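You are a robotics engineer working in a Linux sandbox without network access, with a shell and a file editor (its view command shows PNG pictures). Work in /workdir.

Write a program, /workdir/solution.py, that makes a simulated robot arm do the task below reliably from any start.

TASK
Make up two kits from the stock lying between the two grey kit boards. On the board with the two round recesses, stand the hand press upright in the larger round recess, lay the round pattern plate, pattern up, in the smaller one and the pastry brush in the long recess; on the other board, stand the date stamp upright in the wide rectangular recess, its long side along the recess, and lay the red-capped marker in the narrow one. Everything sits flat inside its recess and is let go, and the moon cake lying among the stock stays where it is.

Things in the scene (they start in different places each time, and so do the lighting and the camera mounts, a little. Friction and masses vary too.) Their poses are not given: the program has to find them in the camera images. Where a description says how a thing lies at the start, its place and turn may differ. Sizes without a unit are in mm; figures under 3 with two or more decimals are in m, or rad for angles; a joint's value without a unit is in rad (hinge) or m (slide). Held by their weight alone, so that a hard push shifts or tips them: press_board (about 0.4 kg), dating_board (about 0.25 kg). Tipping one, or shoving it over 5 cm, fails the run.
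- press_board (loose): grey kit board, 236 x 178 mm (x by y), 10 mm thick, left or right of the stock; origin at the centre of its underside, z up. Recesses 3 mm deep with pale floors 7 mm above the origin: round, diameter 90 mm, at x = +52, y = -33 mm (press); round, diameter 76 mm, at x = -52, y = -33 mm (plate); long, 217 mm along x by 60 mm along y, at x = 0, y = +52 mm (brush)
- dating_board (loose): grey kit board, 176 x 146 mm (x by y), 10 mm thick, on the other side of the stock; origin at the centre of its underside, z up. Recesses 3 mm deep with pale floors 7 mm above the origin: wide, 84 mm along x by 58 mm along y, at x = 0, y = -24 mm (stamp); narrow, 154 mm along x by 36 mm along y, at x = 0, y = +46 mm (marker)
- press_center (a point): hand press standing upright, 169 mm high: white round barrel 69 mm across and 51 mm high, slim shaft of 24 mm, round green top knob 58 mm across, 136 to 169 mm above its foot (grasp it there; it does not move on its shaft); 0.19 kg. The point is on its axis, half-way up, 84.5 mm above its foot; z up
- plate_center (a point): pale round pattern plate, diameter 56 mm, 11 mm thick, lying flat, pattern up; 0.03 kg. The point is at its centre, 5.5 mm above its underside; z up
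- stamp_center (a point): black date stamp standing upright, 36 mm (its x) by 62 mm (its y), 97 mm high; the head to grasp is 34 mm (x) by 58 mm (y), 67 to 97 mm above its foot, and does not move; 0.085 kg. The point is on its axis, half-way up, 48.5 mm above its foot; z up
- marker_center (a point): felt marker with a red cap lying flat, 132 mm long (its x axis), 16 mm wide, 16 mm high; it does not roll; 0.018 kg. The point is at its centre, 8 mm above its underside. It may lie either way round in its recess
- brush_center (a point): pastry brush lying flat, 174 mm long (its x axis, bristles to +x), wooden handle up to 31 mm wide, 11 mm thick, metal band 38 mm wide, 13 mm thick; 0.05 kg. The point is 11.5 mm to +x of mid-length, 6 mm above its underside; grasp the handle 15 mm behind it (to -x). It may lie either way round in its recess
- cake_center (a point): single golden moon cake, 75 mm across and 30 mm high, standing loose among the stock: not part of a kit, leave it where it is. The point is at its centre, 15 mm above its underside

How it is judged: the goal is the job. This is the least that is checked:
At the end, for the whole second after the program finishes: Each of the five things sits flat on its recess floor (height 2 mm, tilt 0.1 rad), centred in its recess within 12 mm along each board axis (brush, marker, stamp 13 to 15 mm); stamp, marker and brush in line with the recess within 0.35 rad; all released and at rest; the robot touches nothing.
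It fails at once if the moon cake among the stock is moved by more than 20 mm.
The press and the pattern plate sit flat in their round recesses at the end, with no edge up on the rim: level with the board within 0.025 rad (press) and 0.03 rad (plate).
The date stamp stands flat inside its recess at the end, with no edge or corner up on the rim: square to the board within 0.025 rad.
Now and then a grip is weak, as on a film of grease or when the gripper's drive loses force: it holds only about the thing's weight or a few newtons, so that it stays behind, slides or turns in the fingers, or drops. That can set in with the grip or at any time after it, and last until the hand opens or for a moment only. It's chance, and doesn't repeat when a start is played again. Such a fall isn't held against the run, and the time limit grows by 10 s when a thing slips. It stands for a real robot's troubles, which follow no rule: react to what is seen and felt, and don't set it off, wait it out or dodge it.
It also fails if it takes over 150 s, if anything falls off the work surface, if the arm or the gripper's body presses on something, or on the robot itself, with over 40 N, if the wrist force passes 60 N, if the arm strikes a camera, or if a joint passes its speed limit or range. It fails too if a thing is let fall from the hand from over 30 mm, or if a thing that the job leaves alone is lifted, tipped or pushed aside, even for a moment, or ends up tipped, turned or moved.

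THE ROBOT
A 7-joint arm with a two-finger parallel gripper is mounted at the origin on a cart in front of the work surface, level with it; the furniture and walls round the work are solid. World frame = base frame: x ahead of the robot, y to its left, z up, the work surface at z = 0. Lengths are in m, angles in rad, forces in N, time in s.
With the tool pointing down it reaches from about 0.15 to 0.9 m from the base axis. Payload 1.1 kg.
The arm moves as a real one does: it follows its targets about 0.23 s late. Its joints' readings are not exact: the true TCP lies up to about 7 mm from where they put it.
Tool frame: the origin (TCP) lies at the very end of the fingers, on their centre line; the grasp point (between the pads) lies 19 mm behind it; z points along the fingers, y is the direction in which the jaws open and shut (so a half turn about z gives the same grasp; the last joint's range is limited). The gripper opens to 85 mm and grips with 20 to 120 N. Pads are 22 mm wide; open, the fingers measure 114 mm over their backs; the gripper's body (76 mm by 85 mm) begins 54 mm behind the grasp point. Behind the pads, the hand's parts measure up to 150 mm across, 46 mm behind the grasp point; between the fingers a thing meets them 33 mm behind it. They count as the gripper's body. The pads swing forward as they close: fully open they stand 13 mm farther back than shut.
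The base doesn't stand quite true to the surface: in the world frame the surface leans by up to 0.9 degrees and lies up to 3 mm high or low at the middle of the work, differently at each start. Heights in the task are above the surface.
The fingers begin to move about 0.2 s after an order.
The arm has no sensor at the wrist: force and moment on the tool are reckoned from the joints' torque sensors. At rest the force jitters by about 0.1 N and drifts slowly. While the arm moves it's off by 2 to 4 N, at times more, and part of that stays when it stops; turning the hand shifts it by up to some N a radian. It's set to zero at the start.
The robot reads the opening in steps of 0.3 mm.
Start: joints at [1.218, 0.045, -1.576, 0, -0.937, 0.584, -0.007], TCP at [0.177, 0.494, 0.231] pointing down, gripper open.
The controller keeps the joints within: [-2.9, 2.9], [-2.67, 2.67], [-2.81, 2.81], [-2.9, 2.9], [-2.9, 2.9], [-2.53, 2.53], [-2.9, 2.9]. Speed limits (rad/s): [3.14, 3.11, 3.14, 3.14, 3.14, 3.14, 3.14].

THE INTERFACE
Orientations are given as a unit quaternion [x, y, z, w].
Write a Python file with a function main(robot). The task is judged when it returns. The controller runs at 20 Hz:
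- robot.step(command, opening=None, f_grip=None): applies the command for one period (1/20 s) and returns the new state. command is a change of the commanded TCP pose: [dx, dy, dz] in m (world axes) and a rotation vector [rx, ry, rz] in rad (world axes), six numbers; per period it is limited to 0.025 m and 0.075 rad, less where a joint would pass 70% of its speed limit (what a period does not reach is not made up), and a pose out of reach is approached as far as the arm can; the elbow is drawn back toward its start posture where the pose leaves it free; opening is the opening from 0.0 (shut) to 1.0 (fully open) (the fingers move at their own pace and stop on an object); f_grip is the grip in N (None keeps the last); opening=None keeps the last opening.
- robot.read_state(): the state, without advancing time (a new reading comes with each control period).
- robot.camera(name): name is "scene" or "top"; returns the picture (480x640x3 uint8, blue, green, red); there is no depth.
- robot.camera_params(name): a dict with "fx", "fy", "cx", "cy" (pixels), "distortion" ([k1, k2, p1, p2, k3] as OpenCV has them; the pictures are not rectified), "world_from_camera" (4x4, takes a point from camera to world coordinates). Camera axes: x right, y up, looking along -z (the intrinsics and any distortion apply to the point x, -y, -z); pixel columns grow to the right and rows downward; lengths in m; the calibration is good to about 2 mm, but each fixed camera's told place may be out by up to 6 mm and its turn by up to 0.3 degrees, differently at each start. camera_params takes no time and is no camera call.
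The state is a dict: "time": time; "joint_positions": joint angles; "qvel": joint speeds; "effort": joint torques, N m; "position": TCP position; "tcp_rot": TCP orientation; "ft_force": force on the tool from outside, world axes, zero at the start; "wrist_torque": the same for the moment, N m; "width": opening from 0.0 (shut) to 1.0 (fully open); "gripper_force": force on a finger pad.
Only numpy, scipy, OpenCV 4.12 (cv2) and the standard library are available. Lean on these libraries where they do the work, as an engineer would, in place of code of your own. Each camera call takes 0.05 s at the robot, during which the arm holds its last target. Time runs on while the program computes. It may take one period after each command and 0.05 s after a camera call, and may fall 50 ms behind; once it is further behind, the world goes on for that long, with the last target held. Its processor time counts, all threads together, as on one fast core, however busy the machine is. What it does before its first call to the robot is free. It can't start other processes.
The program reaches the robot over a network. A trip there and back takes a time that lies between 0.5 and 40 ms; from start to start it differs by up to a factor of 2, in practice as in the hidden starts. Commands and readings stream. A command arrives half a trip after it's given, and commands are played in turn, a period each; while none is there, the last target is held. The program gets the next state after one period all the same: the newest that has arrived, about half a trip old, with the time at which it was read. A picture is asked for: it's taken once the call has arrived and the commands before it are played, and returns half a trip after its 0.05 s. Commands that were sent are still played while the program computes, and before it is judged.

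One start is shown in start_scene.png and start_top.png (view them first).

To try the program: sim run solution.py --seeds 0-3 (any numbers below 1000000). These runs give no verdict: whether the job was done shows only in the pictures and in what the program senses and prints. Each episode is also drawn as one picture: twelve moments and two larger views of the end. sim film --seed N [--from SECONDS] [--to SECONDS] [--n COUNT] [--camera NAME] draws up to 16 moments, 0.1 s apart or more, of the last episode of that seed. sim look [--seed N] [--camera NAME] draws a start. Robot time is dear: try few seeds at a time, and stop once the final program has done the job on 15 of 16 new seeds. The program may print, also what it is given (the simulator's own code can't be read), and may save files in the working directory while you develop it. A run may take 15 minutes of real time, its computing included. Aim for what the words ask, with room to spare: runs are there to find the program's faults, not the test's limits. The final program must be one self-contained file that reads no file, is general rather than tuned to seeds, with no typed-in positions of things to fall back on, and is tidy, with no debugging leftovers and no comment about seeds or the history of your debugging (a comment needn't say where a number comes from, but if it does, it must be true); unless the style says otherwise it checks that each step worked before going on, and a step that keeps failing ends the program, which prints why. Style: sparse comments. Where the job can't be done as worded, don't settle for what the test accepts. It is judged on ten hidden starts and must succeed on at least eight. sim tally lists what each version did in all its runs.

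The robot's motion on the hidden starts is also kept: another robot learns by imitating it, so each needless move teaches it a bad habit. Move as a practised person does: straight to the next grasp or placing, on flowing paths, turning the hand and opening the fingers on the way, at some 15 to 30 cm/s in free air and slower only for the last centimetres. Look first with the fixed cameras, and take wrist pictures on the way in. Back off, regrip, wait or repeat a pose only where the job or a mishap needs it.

View /workdir/start_scene.png

View /workdir/start_top.png

```bash
cd /workdir; ls -la; sim --help; sim run --help; sim look --help; sim film --help; nproc; python3 -V; python3 -c "import numpy,scipy,cv2;print(numpy.__version__,scipy.__version__,cv2.__version__)"
```

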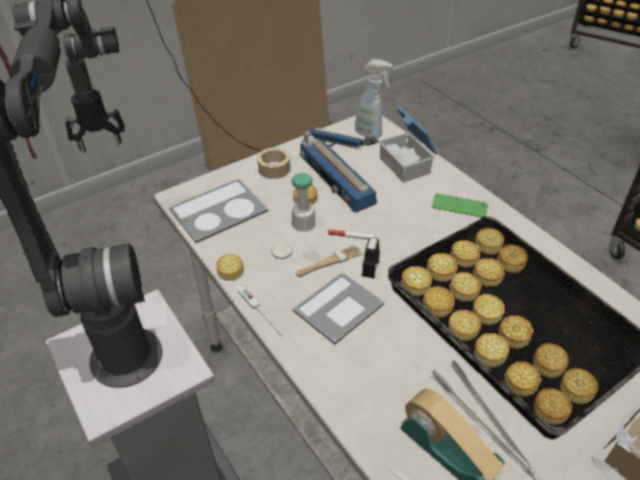

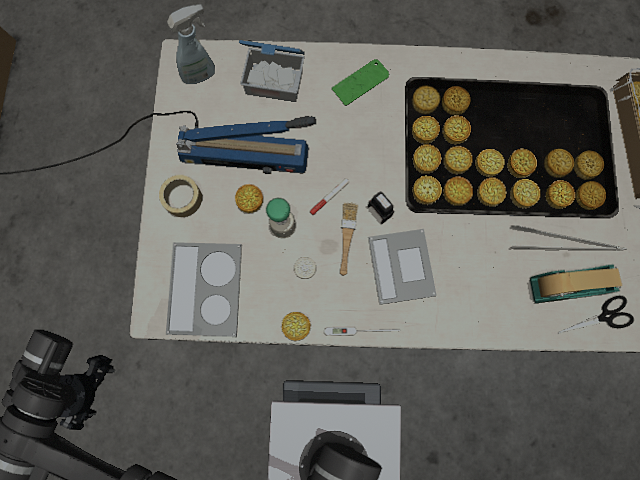

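```text
total 856
drwxr-xr-x  3 agent agent   4096 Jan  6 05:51 .
drwxr-xr-x 23 root  root    4096 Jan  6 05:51 ..
drwxr-xr-x  2 agent agent   4096 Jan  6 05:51 pics
-rw-r--r--  1 agent agent 435102 Jan  1  1970 start_scene.png
-rw-r--r--  1 agent agent 422751 Jan  1  1970 start_top.png
usage: sim [-h] {run,look,film,tally} ...

positional arguments:
  {run,look,film,tally}

options:
  -h, --help            show this help message and exit
usage: sim run [-h] [--seeds SEEDS] [--film] program

positional arguments:
  program

options:
  -h, --help     show this help message and exit
  --seeds SEEDS
  --film
usage: sim look [-h] [--seed SEED] [--camera CAMERA]

options:
  -h, --help       show this help message and exit
  --seed SEED
  --camera CAMERA
usage: sim film [-h] [--seed SEED] [--from START] [--to STOP] [--n N]
                [--camera CAMERA]

options:
  -h, --help       show this help message and exit
  --seed SEED
  --from START
  --to STOP
  --n N
  --camera CAMERA
4
Python 3.13.15
2.3.5 1.16.1 4.12.0
```

```bash
cd /workdir; ls pics; for s in 0 1 2; do sim look --seed $s --camera top; done; sim look --seed 0; ls -la pics; sim tally
```

```text
picture: /workdir/pics/look_1.png
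picture: /workdir/pics/look_2.png
picture: /workdir/pics/look_3.png
picture: /workdir/pics/look_4.png
total 1664
drwxr-xr-x 2 agent agent   4096 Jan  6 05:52 .
drwxr-xr-x 3 agent agent   4096 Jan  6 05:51 ..
-rw-r--r-- 1 agent agent 418748 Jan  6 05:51 look_1.png
-rw-r--r-- 1 agent agent 422498 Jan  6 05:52 look_2.png
-rw-r--r-- 1 agent agent 429380 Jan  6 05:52 look_3.png
-rw-r--r-- 1 agent agent 416508 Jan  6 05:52 look_4.png
no runs yet
```

View /workdir/pics/look_1.png

View /workdir/pics/look_2.png

View /workdir/pics/look_3.png

View /workdir/pics/look_4.png

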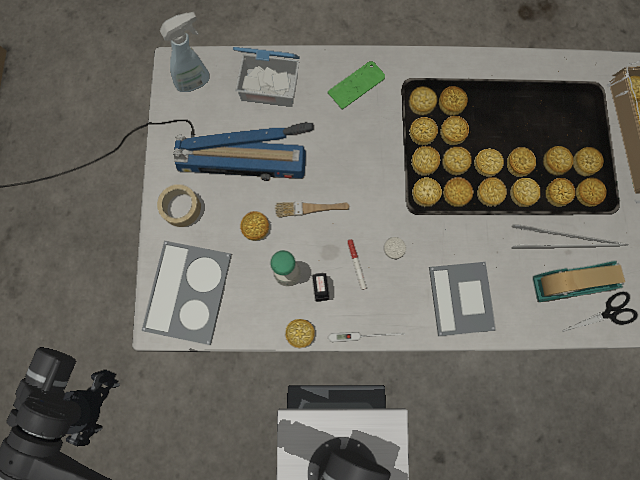

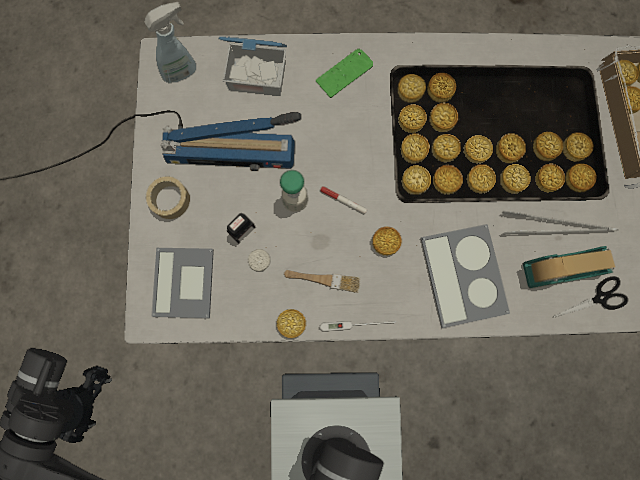

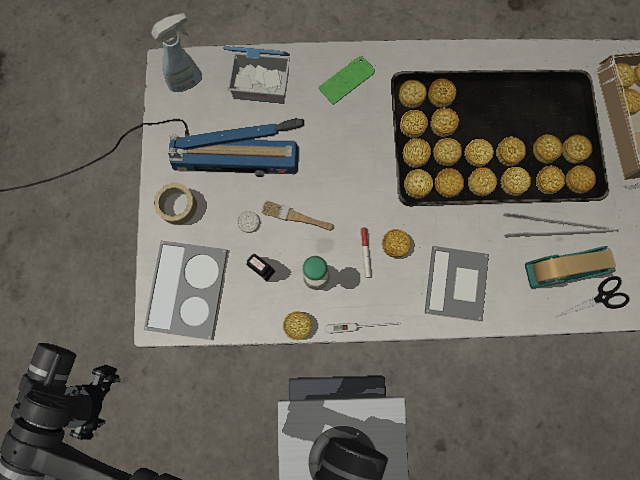

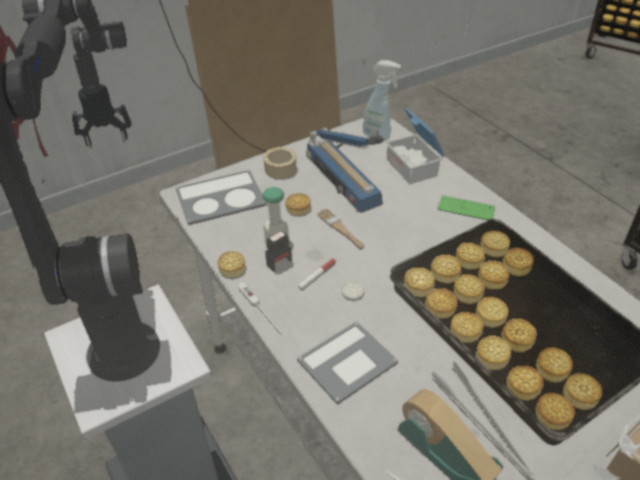

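```bash
cd /workdir; mkdir -p data dev; cat > dev/cap.py <<'E'
import pickle, numpy as np, glob
def main(robot):
    d={'state':robot.read_state()}
    for c in('top','scene'):
        d[c]=[robot.camera(c) for _ in range(2)]; d[c+'_p']=robot.camera_params(c)
    import hashlib
    h=hashlib.md5(np.array(d['top_p']['world_from_camera']).tobytes()).hexdigest()[:6]
    pickle.dump(d,open(f'/workdir/data/cap_{h}.pkl','wb'))
    print(h,d['state'],d['top_p'],d['scene_p'])
E
time sim run dev/cap.py --seeds 0-3; ls data pics; sim tally
```

```text
seed 0: ran (1.54 s)
  peaks (forces smoothed over 0.04 s; joint_speed as a share of its limit): {'wrist_N': 0.06, 'joint_speed': 0.0}
  printed:
    0d0807 {'time': 0.0, 'joint_positions': array([ 1.21849896e+00,  4.52099483e-02, -1.57651454e+00,  8.14434813e-05,
           -9.36928889e-01,  5.84387906e-01, -7.49500237e-03]), 'qvel': array([-2.34549410e-03, -1.08399399e-03, -1.46868267e-03,  1.56333150e-04,
           -6.87924954e-05,  3.20232041e-03,  4.27482696e-04]), 'effort': array([-7.00254208e-02, -2.33247909e+01,  2.67437337e+01, -7.23678745e-01,
            1.45472824e+00,  3.91743031e-02,  1.20027645e-02]), 'position': array([0.17729303, 0.4937116 , 0.23059292]), 'tcp_rot': array([ 8.17928426e-01,  5.75319532e-01, -6.18694021e-04,  3.78823181e-04]), 'ft_force': array([0., 0., 0.]), 'wrist_torque': array([-0.00310961, -0.00201141, -0.00467734]), 'gripper_force': 0.0, 'width': 0.9982201405152225} {'fx': 539.2206664059605, 'fy': 539.2206664059605, 'cx': 323.99182941079744, 'cy': 240.61004526640662, 'distortion': array([-0.08908968,  0.        ,  0.        ,  0.        ,  0.        ]), 'world_from_camera': array([[-0.00456906,  0.97933561, -0.20219022,  0.29385979],
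           [-0.9999629 , -0.00595103, -0.00622761,  0.03527729],
           [-0.00730215,  0.20215427,  0.97932647,  1.36898784],
           [ 0.        ,  0.        ,  0.        ,  1.        ]])} {'fx': 611.7475053296871, 'fy': 611.7475053296871, 'cx': 313.24107709905473, 'cy': 238.59281017289845, 'distortion': array([-0.08596206,  0.        ,  0.        ,  0.        ,  0.        ]), 'world_from_camera': array([[ 0.84702378,  0.37382516, -0.3778961 , -0.06165779],
           [-0.53071284,  0.55473761, -0.64078862, -0.99141982],
           [-0.02990973,  0.74331752,  0.66826976,  1.13230736],
           [ 0.        ,  0.        ,  0.        ,  1.        ]])}
seed 1: ran (1.56 s)
  peaks (forces smoothed over 0.04 s; joint_speed as a share of its limit): {'wrist_N': 0.05, 'joint_speed': 0.0}
  printed:
    559d4f {'time': 0.0, 'joint_positions': array([ 1.21850724e+00,  4.52025277e-02, -1.57651892e+00,  8.26286792e-05,
           -9.36931763e-01,  5.84399758e-01, -7.50129187e-03]), 'qvel': array([-2.21122331e-03, -7.25741169e-05,  1.88698172e-03,  1.85918523e-03,
            2.08844474e-03,  1.49860608e-03,  9.04811990e-04]), 'effort': array([-2.95224123e-01, -2.94767669e+01,  2.68183950e+01, -7.44072521e-01,
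            1.52251428e+00,  1.85884663e-02,  1.18737352e-02]), 'position': array([0.17728625, 0.49370718, 0.23059439]), 'tcp_rot': array([ 8.17924248e-01,  5.75325464e-01, -6.23831807e-04,  3.81660822e-04]), 'ft_force': array([0., 0., 0.]), 'wrist_torque': array([ 0.00461565, -0.01056038,  0.0031244 ]), 'gripper_force': 0.0, 'width': 0.9982201405152225} {'fx': 539.2206664059605, 'fy': 539.2206664059605, 'cx': 323.99182941079744, 'cy': 240.61004526640662, 'distortion': array([-0.08908968,  0.        ,  0.        ,  0.        ,  0.        ]), 'world_from_camera': array([[-0.01896587,  0.98591609, -0.16616187,  0.31021074],
           [-0.99981033, -0.01796591,  0.00751912,  0.03713525],
           [ 0.00442797,  0.16627296,  0.98606982,  1.36459413],
           [ 0.        ,  0.        ,  0.        ,  1.        ]])} {'fx': 611.7475053296871, 'fy': 611.7475053296871, 'cx': 313.24107709905473, 'cy': 238.59281017289845, 'distortion': array([-0.08596206,  0.        ,  0.        ,  0.        ,  0.        ]), 'world_from_camera': array([[ 0.85129291,  0.36244793, -0.37938356, -0.03156277],
           [-0.52453914,  0.57050868, -0.63196403, -0.96260671],
           [-0.01261244,  0.73698802,  0.67578812,  1.14859816],
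           [ 0.        ,  0.        ,  0.        ,  1.        ]])}
seed 2: ran (1.53 s)
  peaks (forces smoothed over 0.04 s; joint_speed as a share of its limit): {'wrist_N': 0.06, 'joint_speed': 0.0}
  printed:
    4eafb0 {'time': 0.0, 'joint_positions': array([ 1.21850436e+00,  4.52114967e-02, -1.57651593e+00,  8.01742296e-05,
           -9.36930315e-01,  5.84396948e-01, -7.49895802e-03]), 'qvel': array([ 1.31706352e-03,  9.16028446e-04,  1.88069485e-03, -1.93359905e-03,
            7.78527263e-04,  3.87045419e-04, -4.73647814e-06]), 'effort': array([-1.32462641e-02, -3.00551366e+01,  2.67075076e+01, -7.15081448e-01,
            1.44380824e+00,  4.59228424e-02, -2.14278621e-03]), 'position': array([0.17728945, 0.49370857, 0.23059132]), 'tcp_rot': array([ 8.17925713e-01,  5.75323380e-01, -6.23843485e-04,  3.83159375e-04]), 'ft_force': array([0., 0., 0.]), 'wrist_torque': array([ 0.00116243,  0.0060645 , -0.00330295]), 'gripper_force': 0.0, 'width': 0.9982201405152225} {'fx': 539.2206664059605, 'fy': 539.2206664059605, 'cx': 323.99182941079744, 'cy': 240.61004526640662, 'distortion': array([-0.08908968,  0.        ,  0.        ,  0.        ,  0.        ]), 'world_from_camera': array([[-0.02887667,  0.9793492 , -0.20010316,  0.27588431],
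           [-0.99940205, -0.03209577, -0.01286116,  0.0140266 ],
           [-0.01901803,  0.19961212,  0.97969042,  1.38914134],
           [ 0.        ,  0.        ,  0.        ,  1.        ]])} {'fx': 611.7475053296871, 'fy': 611.7475053296871, 'cx': 313.24107709905473, 'cy': 238.59281017289845, 'distortion': array([-0.08596206,  0.        ,  0.        ,  0.        ,  0.        ]), 'world_from_camera': array([[ 8.56006164e-01,  3.45248106e-01, -3.84782006e-01,
            -6.96308025e-02],
           [-5.16965613e-01,  5.71601422e-01, -6.37195707e-01,
            -9.94097110e-01],
           [-4.86692228e-05,  7.44362519e-01,  6.67775740e-01,
             1.13372873e+00],
           [ 0.00000000e+00,  0.00000000e+00,  0.00000000e+00,
             1.00000000e+00]])}
seed 3: ran (1.55 s)
  peaks (forces smoothed over 0.04 s; joint_speed as a share of its limit): {'wrist_N': 0.05, 'joint_speed': 0.0}
  printed:
    a80f52 {'time': 0.0, 'joint_positions': array([ 1.21849424e+00,  4.52130580e-02, -1.57651980e+00,  7.34270981e-05,
           -9.36923791e-01,  5.84393580e-01, -7.49821230e-03]), 'qvel': array([ 3.90420350e-04,  1.43118623e-03, -3.43265754e-04, -1.40326128e-03,
           -4.26174226e-04, -1.49307337e-03, -3.01423809e-05]), 'effort': array([ 3.09856235e-01, -2.33584332e+01,  2.67276201e+01, -6.68486761e-01,
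            1.44991788e+00,  5.05964022e-02,  1.46035824e-02]), 'position': array([0.17729774, 0.49370769, 0.23058906]), 'tcp_rot': array([ 8.17928743e-01,  5.75319075e-01, -6.20091801e-04,  3.84655998e-04]), 'ft_force': array([0., 0., 0.]), 'wrist_torque': array([-0.00307191, -0.00427051, -0.00653036]), 'gripper_force': 0.0, 'width': 0.9982201405152225} {'fx': 539.2206664059605, 'fy': 539.2206664059605, 'cx': 323.99182941079744, 'cy': 240.61004526640662, 'distortion': array([-0.08908968,  0.        ,  0.        ,  0.        ,  0.        ]), 'world_from_camera': array([[-0.01218433,  0.97973616, -0.19992147,  0.27421953],
           [-0.99987972, -0.01385658, -0.00696739,  0.02209536],
           [-0.00959643,  0.19981253,  0.97978715,  1.37912513],
           [ 0.        ,  0.        ,  0.        ,  1.        ]])} {'fx': 611.7475053296871, 'fy': 611.7475053296871, 'cx': 313.24107709905473, 'cy': 238.59281017289845, 'distortion': array([-0.08596206,  0.        ,  0.        ,  0.        ,  0.        ]), 'world_from_camera': array([[ 0.86890349,  0.3078724 , -0.38758394, -0.07408034],
           [-0.49399957,  0.58867305, -0.63986597, -0.9754907 ],
           [ 0.03116315,  0.74744808,  0.6635889 ,  1.13495087],
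           [ 0.        ,  0.        ,  0.        ,  1.        ]])}
4 run
data:
cap_0d0807.pkl
cap_4eafb0.pkl
cap_559d4f.pkl
cap_a80f52.pkl

pics:
look_1.png
look_2.png
look_3.png
look_4.png
version 1, dev/cap.py: 4 runs, on seeds 0-3; peak wrist force 0 N, highest fall 0 mm, largest shift of a thing to be left alone 0 mm
The program as it stands hasn't run.

real	0m21.664s
user	0m0.067s
sys	0m0.017s
```

```bash
cd /workdir; cat > dev/u.py <<'E'
import pickle,glob,numpy as np,cv2
def proj(p,P):
    T=np.array(p['world_from_camera']);P=np.asarray(P,float)
    c=(P-T[:3,3])@T[:3,:3]; x=c[...,0]/-c[...,2]; y=c[...,1]/c[...,2]
    k=1+p['distortion'][0]*(x*x+y*y)
    return np.stack([p['fx']*x*k+p['cx'],p['fy']*y*k+p['cy']],-1)
def ortho(im,p,z=0,res=.001,xr=(.22,.8),yr=(-.5,.55)):
    X,Y=np.meshgrid(np.arange(xr[1],xr[0],-res),np.arange(yr[1],yr[0],-res),indexing='ij')
    uv=proj(p,np.stack([X,Y,X*0+z],-1)).astype('f4')
    return cv2.remap(im,uv[...,0],uv[...,1],cv2.INTER_CUBIC)
E
python3 - <<'E'
import sys;sys.path.insert(0,'dev')
from u import *
d=pickle.load(open('data/cap_0d0807.pkl','rb'))
cv2.imwrite('pics/a.png',cv2.resize(d['top'][0][185:355,135:505],None,fx=4.5,fy=4.5,interpolation=cv2.INTER_NEAREST))
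cv2.imwrite('pics/b.png',np.vstack([ortho(d[c][0],d[c+'_p'],res=.0007) for c in('top','scene')]))
for c in('top','scene'): print(c,(d[c][0].astype(float)-d[c][1]).std())
E
```

View /workdir/pics/a.png

View /workdir/pics/b.png

```text
top 1.1197972543182408
scene 1.714213780996955
```

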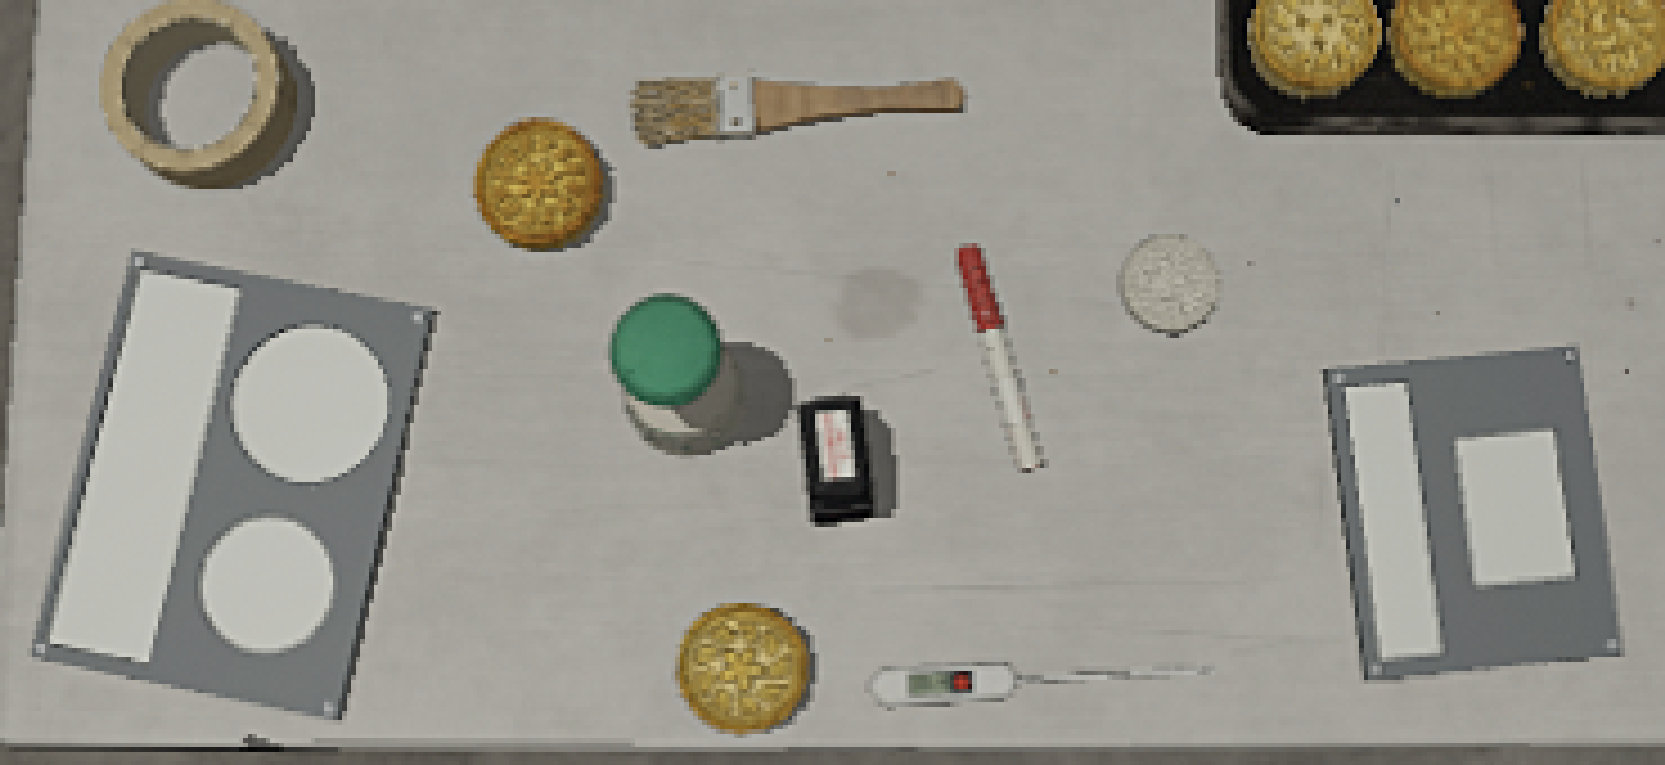

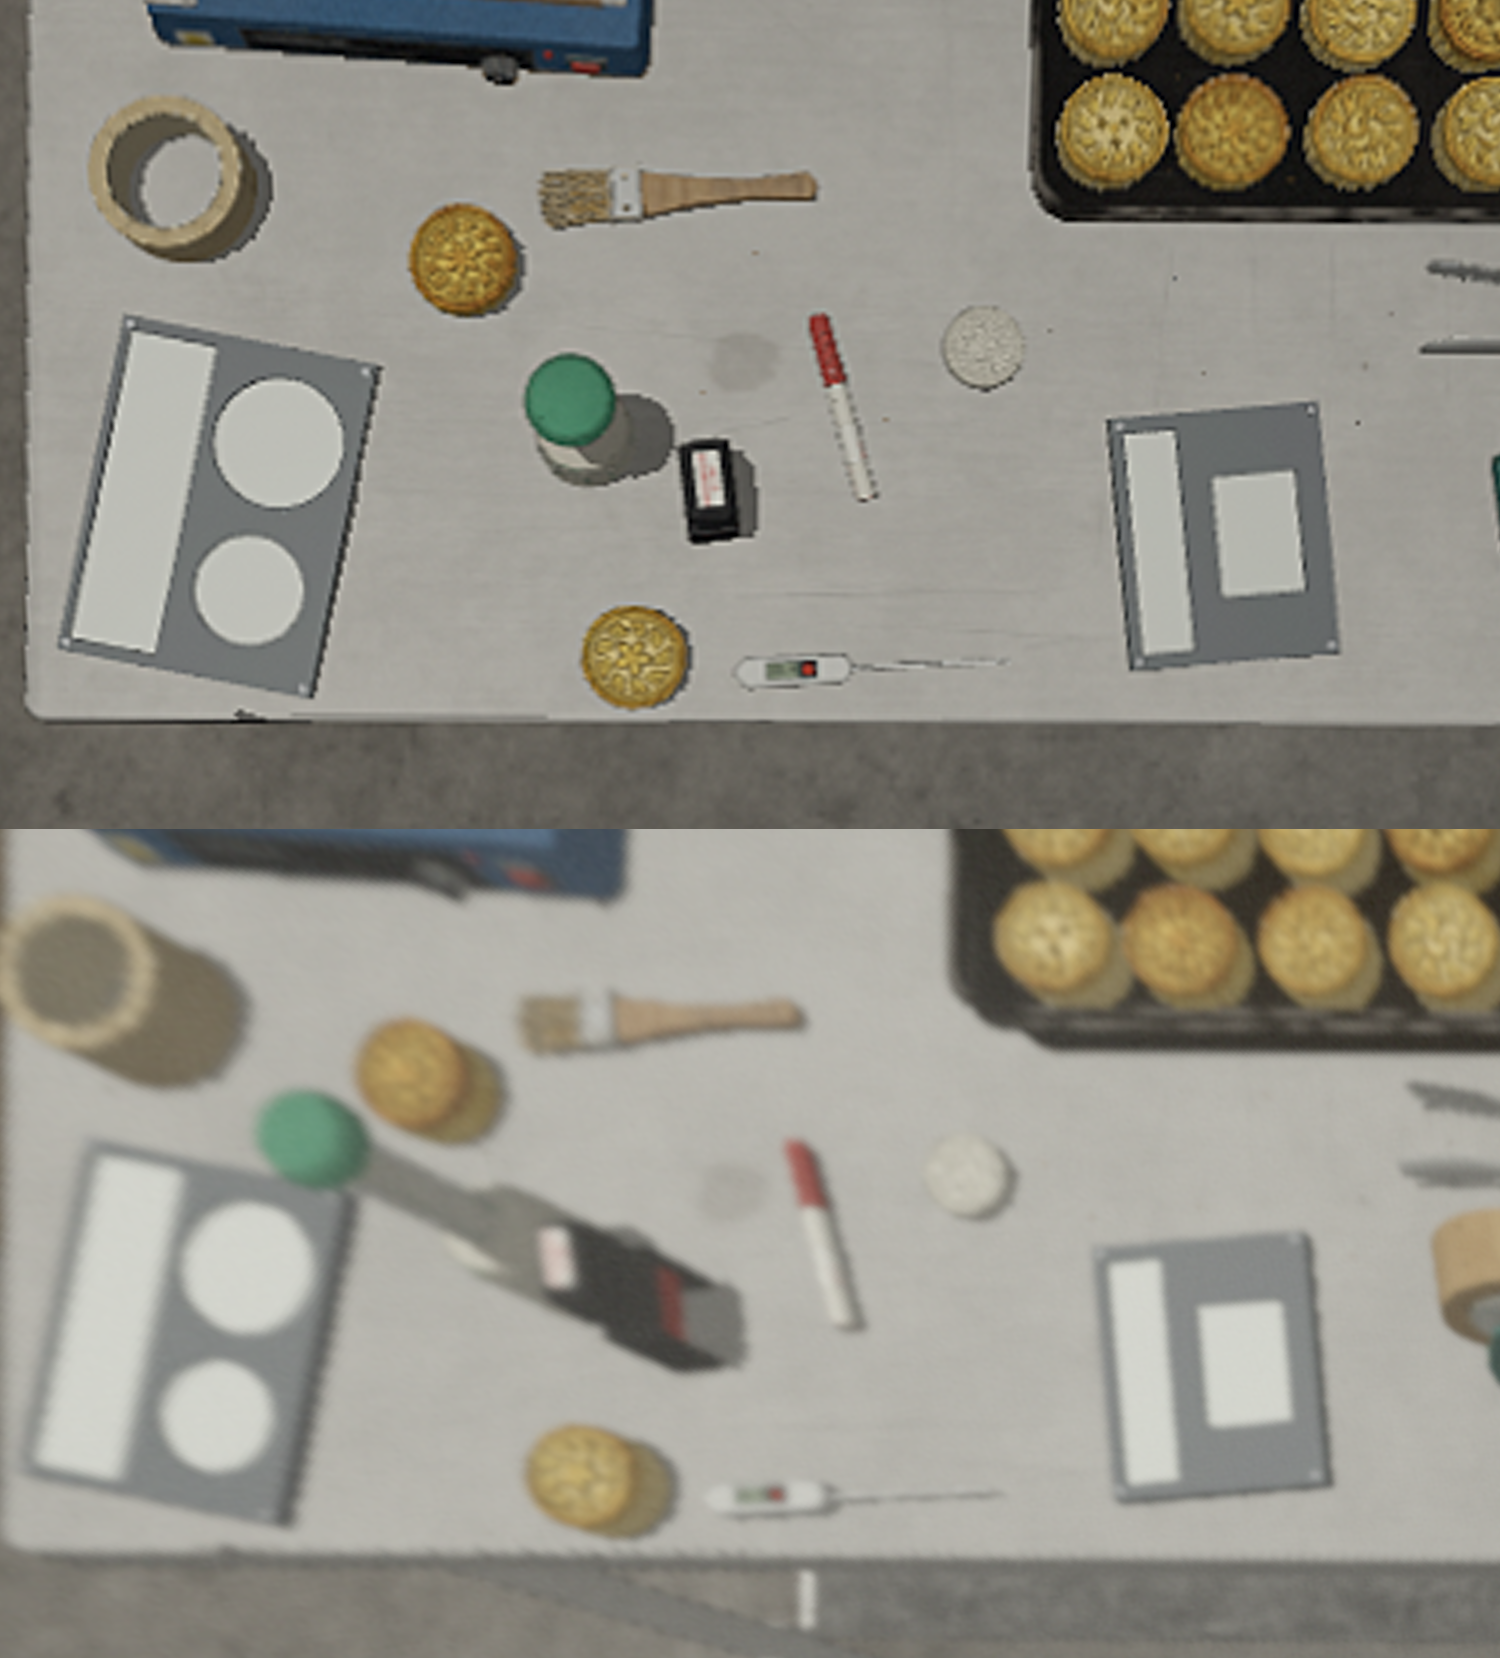

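```bash
cd /workdir; cat > dev/ex1.py <<'E'
import pickle, numpy as np
from scipy.spatial.transform import Rotation as R
def main(robot):
    log=[];pics=[]
    s=robot.read_state()
    p=np.array(s['position']); R0=R.from_quat(s['tcp_rot']); 
    m=R0.as_matrix(); yaw=np.arctan2(m[1,0],m[0,0])
    st={'p':p.copy(),'yaw':yaw,'R':R0,'o':1.0}
    def step(p,yaw,o=None,f=None):
        Rn=R.from_euler('z',yaw)*R.from_euler('x',np.pi)
        s=robot.step(np.r_[p-st['p'],(Rn*st['R'].inv()).as_rotvec()],o,f)
        if o is not None: st['o']=o
        st.update(p=np.array(p),yaw=yaw,R=Rn); log.append((dict(s),np.array(p),yaw,st['o'])); return s
    def hold(n,o=None,f=None):
        for _ in range(n): s=step(st['p'],st['yaw'],o,f)
        return s
    def move(p,yaw,o=None):
        p0,y0=st['p'].copy(),st['yaw'];p=np.array(p)
        n=int(max(np.linalg.norm(p-p0)/.2,abs(yaw-y0)/.8,.4)*20)
        for i in range(1,n+1):
            u=.5-.5*np.cos(np.pi*i/n); step(p0+(p-p0)*u,y0+(yaw-y0)*u,o)
    def snap(tag):
        pics.append((tag,dict(robot.read_state()),robot.camera('top'),robot.camera('scene')))
    def touch(v):
        f0=hold(2)['ft_force'][2]
        for _ in range(80):
            s=step(st['p']-[0,0,v*.05],st['yaw'])
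            if s['ft_force'][2]-f0>7: break
        print('touch',s['position'],st['p'],s['ft_force'],s['width'])
        step(np.array([*st['p'][:2],s['position'][2]]),st['yaw']); hold(10); snap('touch')
    snap('start')
    move([.45,.38,.08],0.7);hold(10);snap('a')
    move([.45,.38,.05],-.9,.5);hold(10);snap('a')
    move([.45,.38,.05],2.0,.2);hold(10);snap('a')
    move([.45,.3,.25],0.5,1);move([.5,.1,.25],0.);hold(10);snap('a')
    move([.42,-.15,.15],0.)
    move([.42,-.15,.04],0.);hold(10);snap('a')
    for o in(.75,.5,.25,0.): hold(14,o);snap('o')
    move([.42,-.15,.02],0.);hold(6);touch(.02)
    move([.42,-.15,.04],1.0,1.);hold(10);snap('a')
    for o in(.75,.5,.25,0.): hold(14,o);snap('o')
    move([.42,-.15,.04],-1.0,1.);hold(10);snap('a')
    for o in(.75,.5,.25,0.): hold(14,o);snap('o')
    move([.42,-.3,.05],-1.5,.5);hold(10);snap('a')
    move([.64,-.1,.05],0,.5);hold(10);snap('a')
    move([.64,-.1,.02],0,.5);hold(6);touch(.03)
    move([.64,-.1,.05],0,.5)
    pickle.dump((log,pics,{c:robot.camera_params(c) for c in('top','scene')}),open('/workdir/data/ex1.pkl','wb'))
E
time sim run dev/ex1.py --seeds 0; ls pics
```

```text
seed 0: ran (40.57 s, 0.05 s of it while the program computed)
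  peaks (forces smoothed over 0.04 s; joint_speed as a share of its limit): {'wrist_N': 37.51, 'joint_speed': 0.38}
  printed:
    touch [ 0.42018453 -0.14966023  0.0043345 ] [ 0.42  -0.15  -0.001] [ 1.27879676 -3.84538938 21.1751195 ] 0.0
    touch [ 0.64020581 -0.09949405  0.00410473] [ 0.64  -0.1   -0.004] [-0.51173465 -4.58041869 29.03770963] 0.4991100702576112
seed 0 drawn, picture: /workdir/pics/film_5_0.png
1 run
a.png
b.png
film_5_0.png
look_1.png
look_2.png
look_3.png
look_4.png

real	2m24.371s
user	0m0.057s
sys	0m0.023s
```

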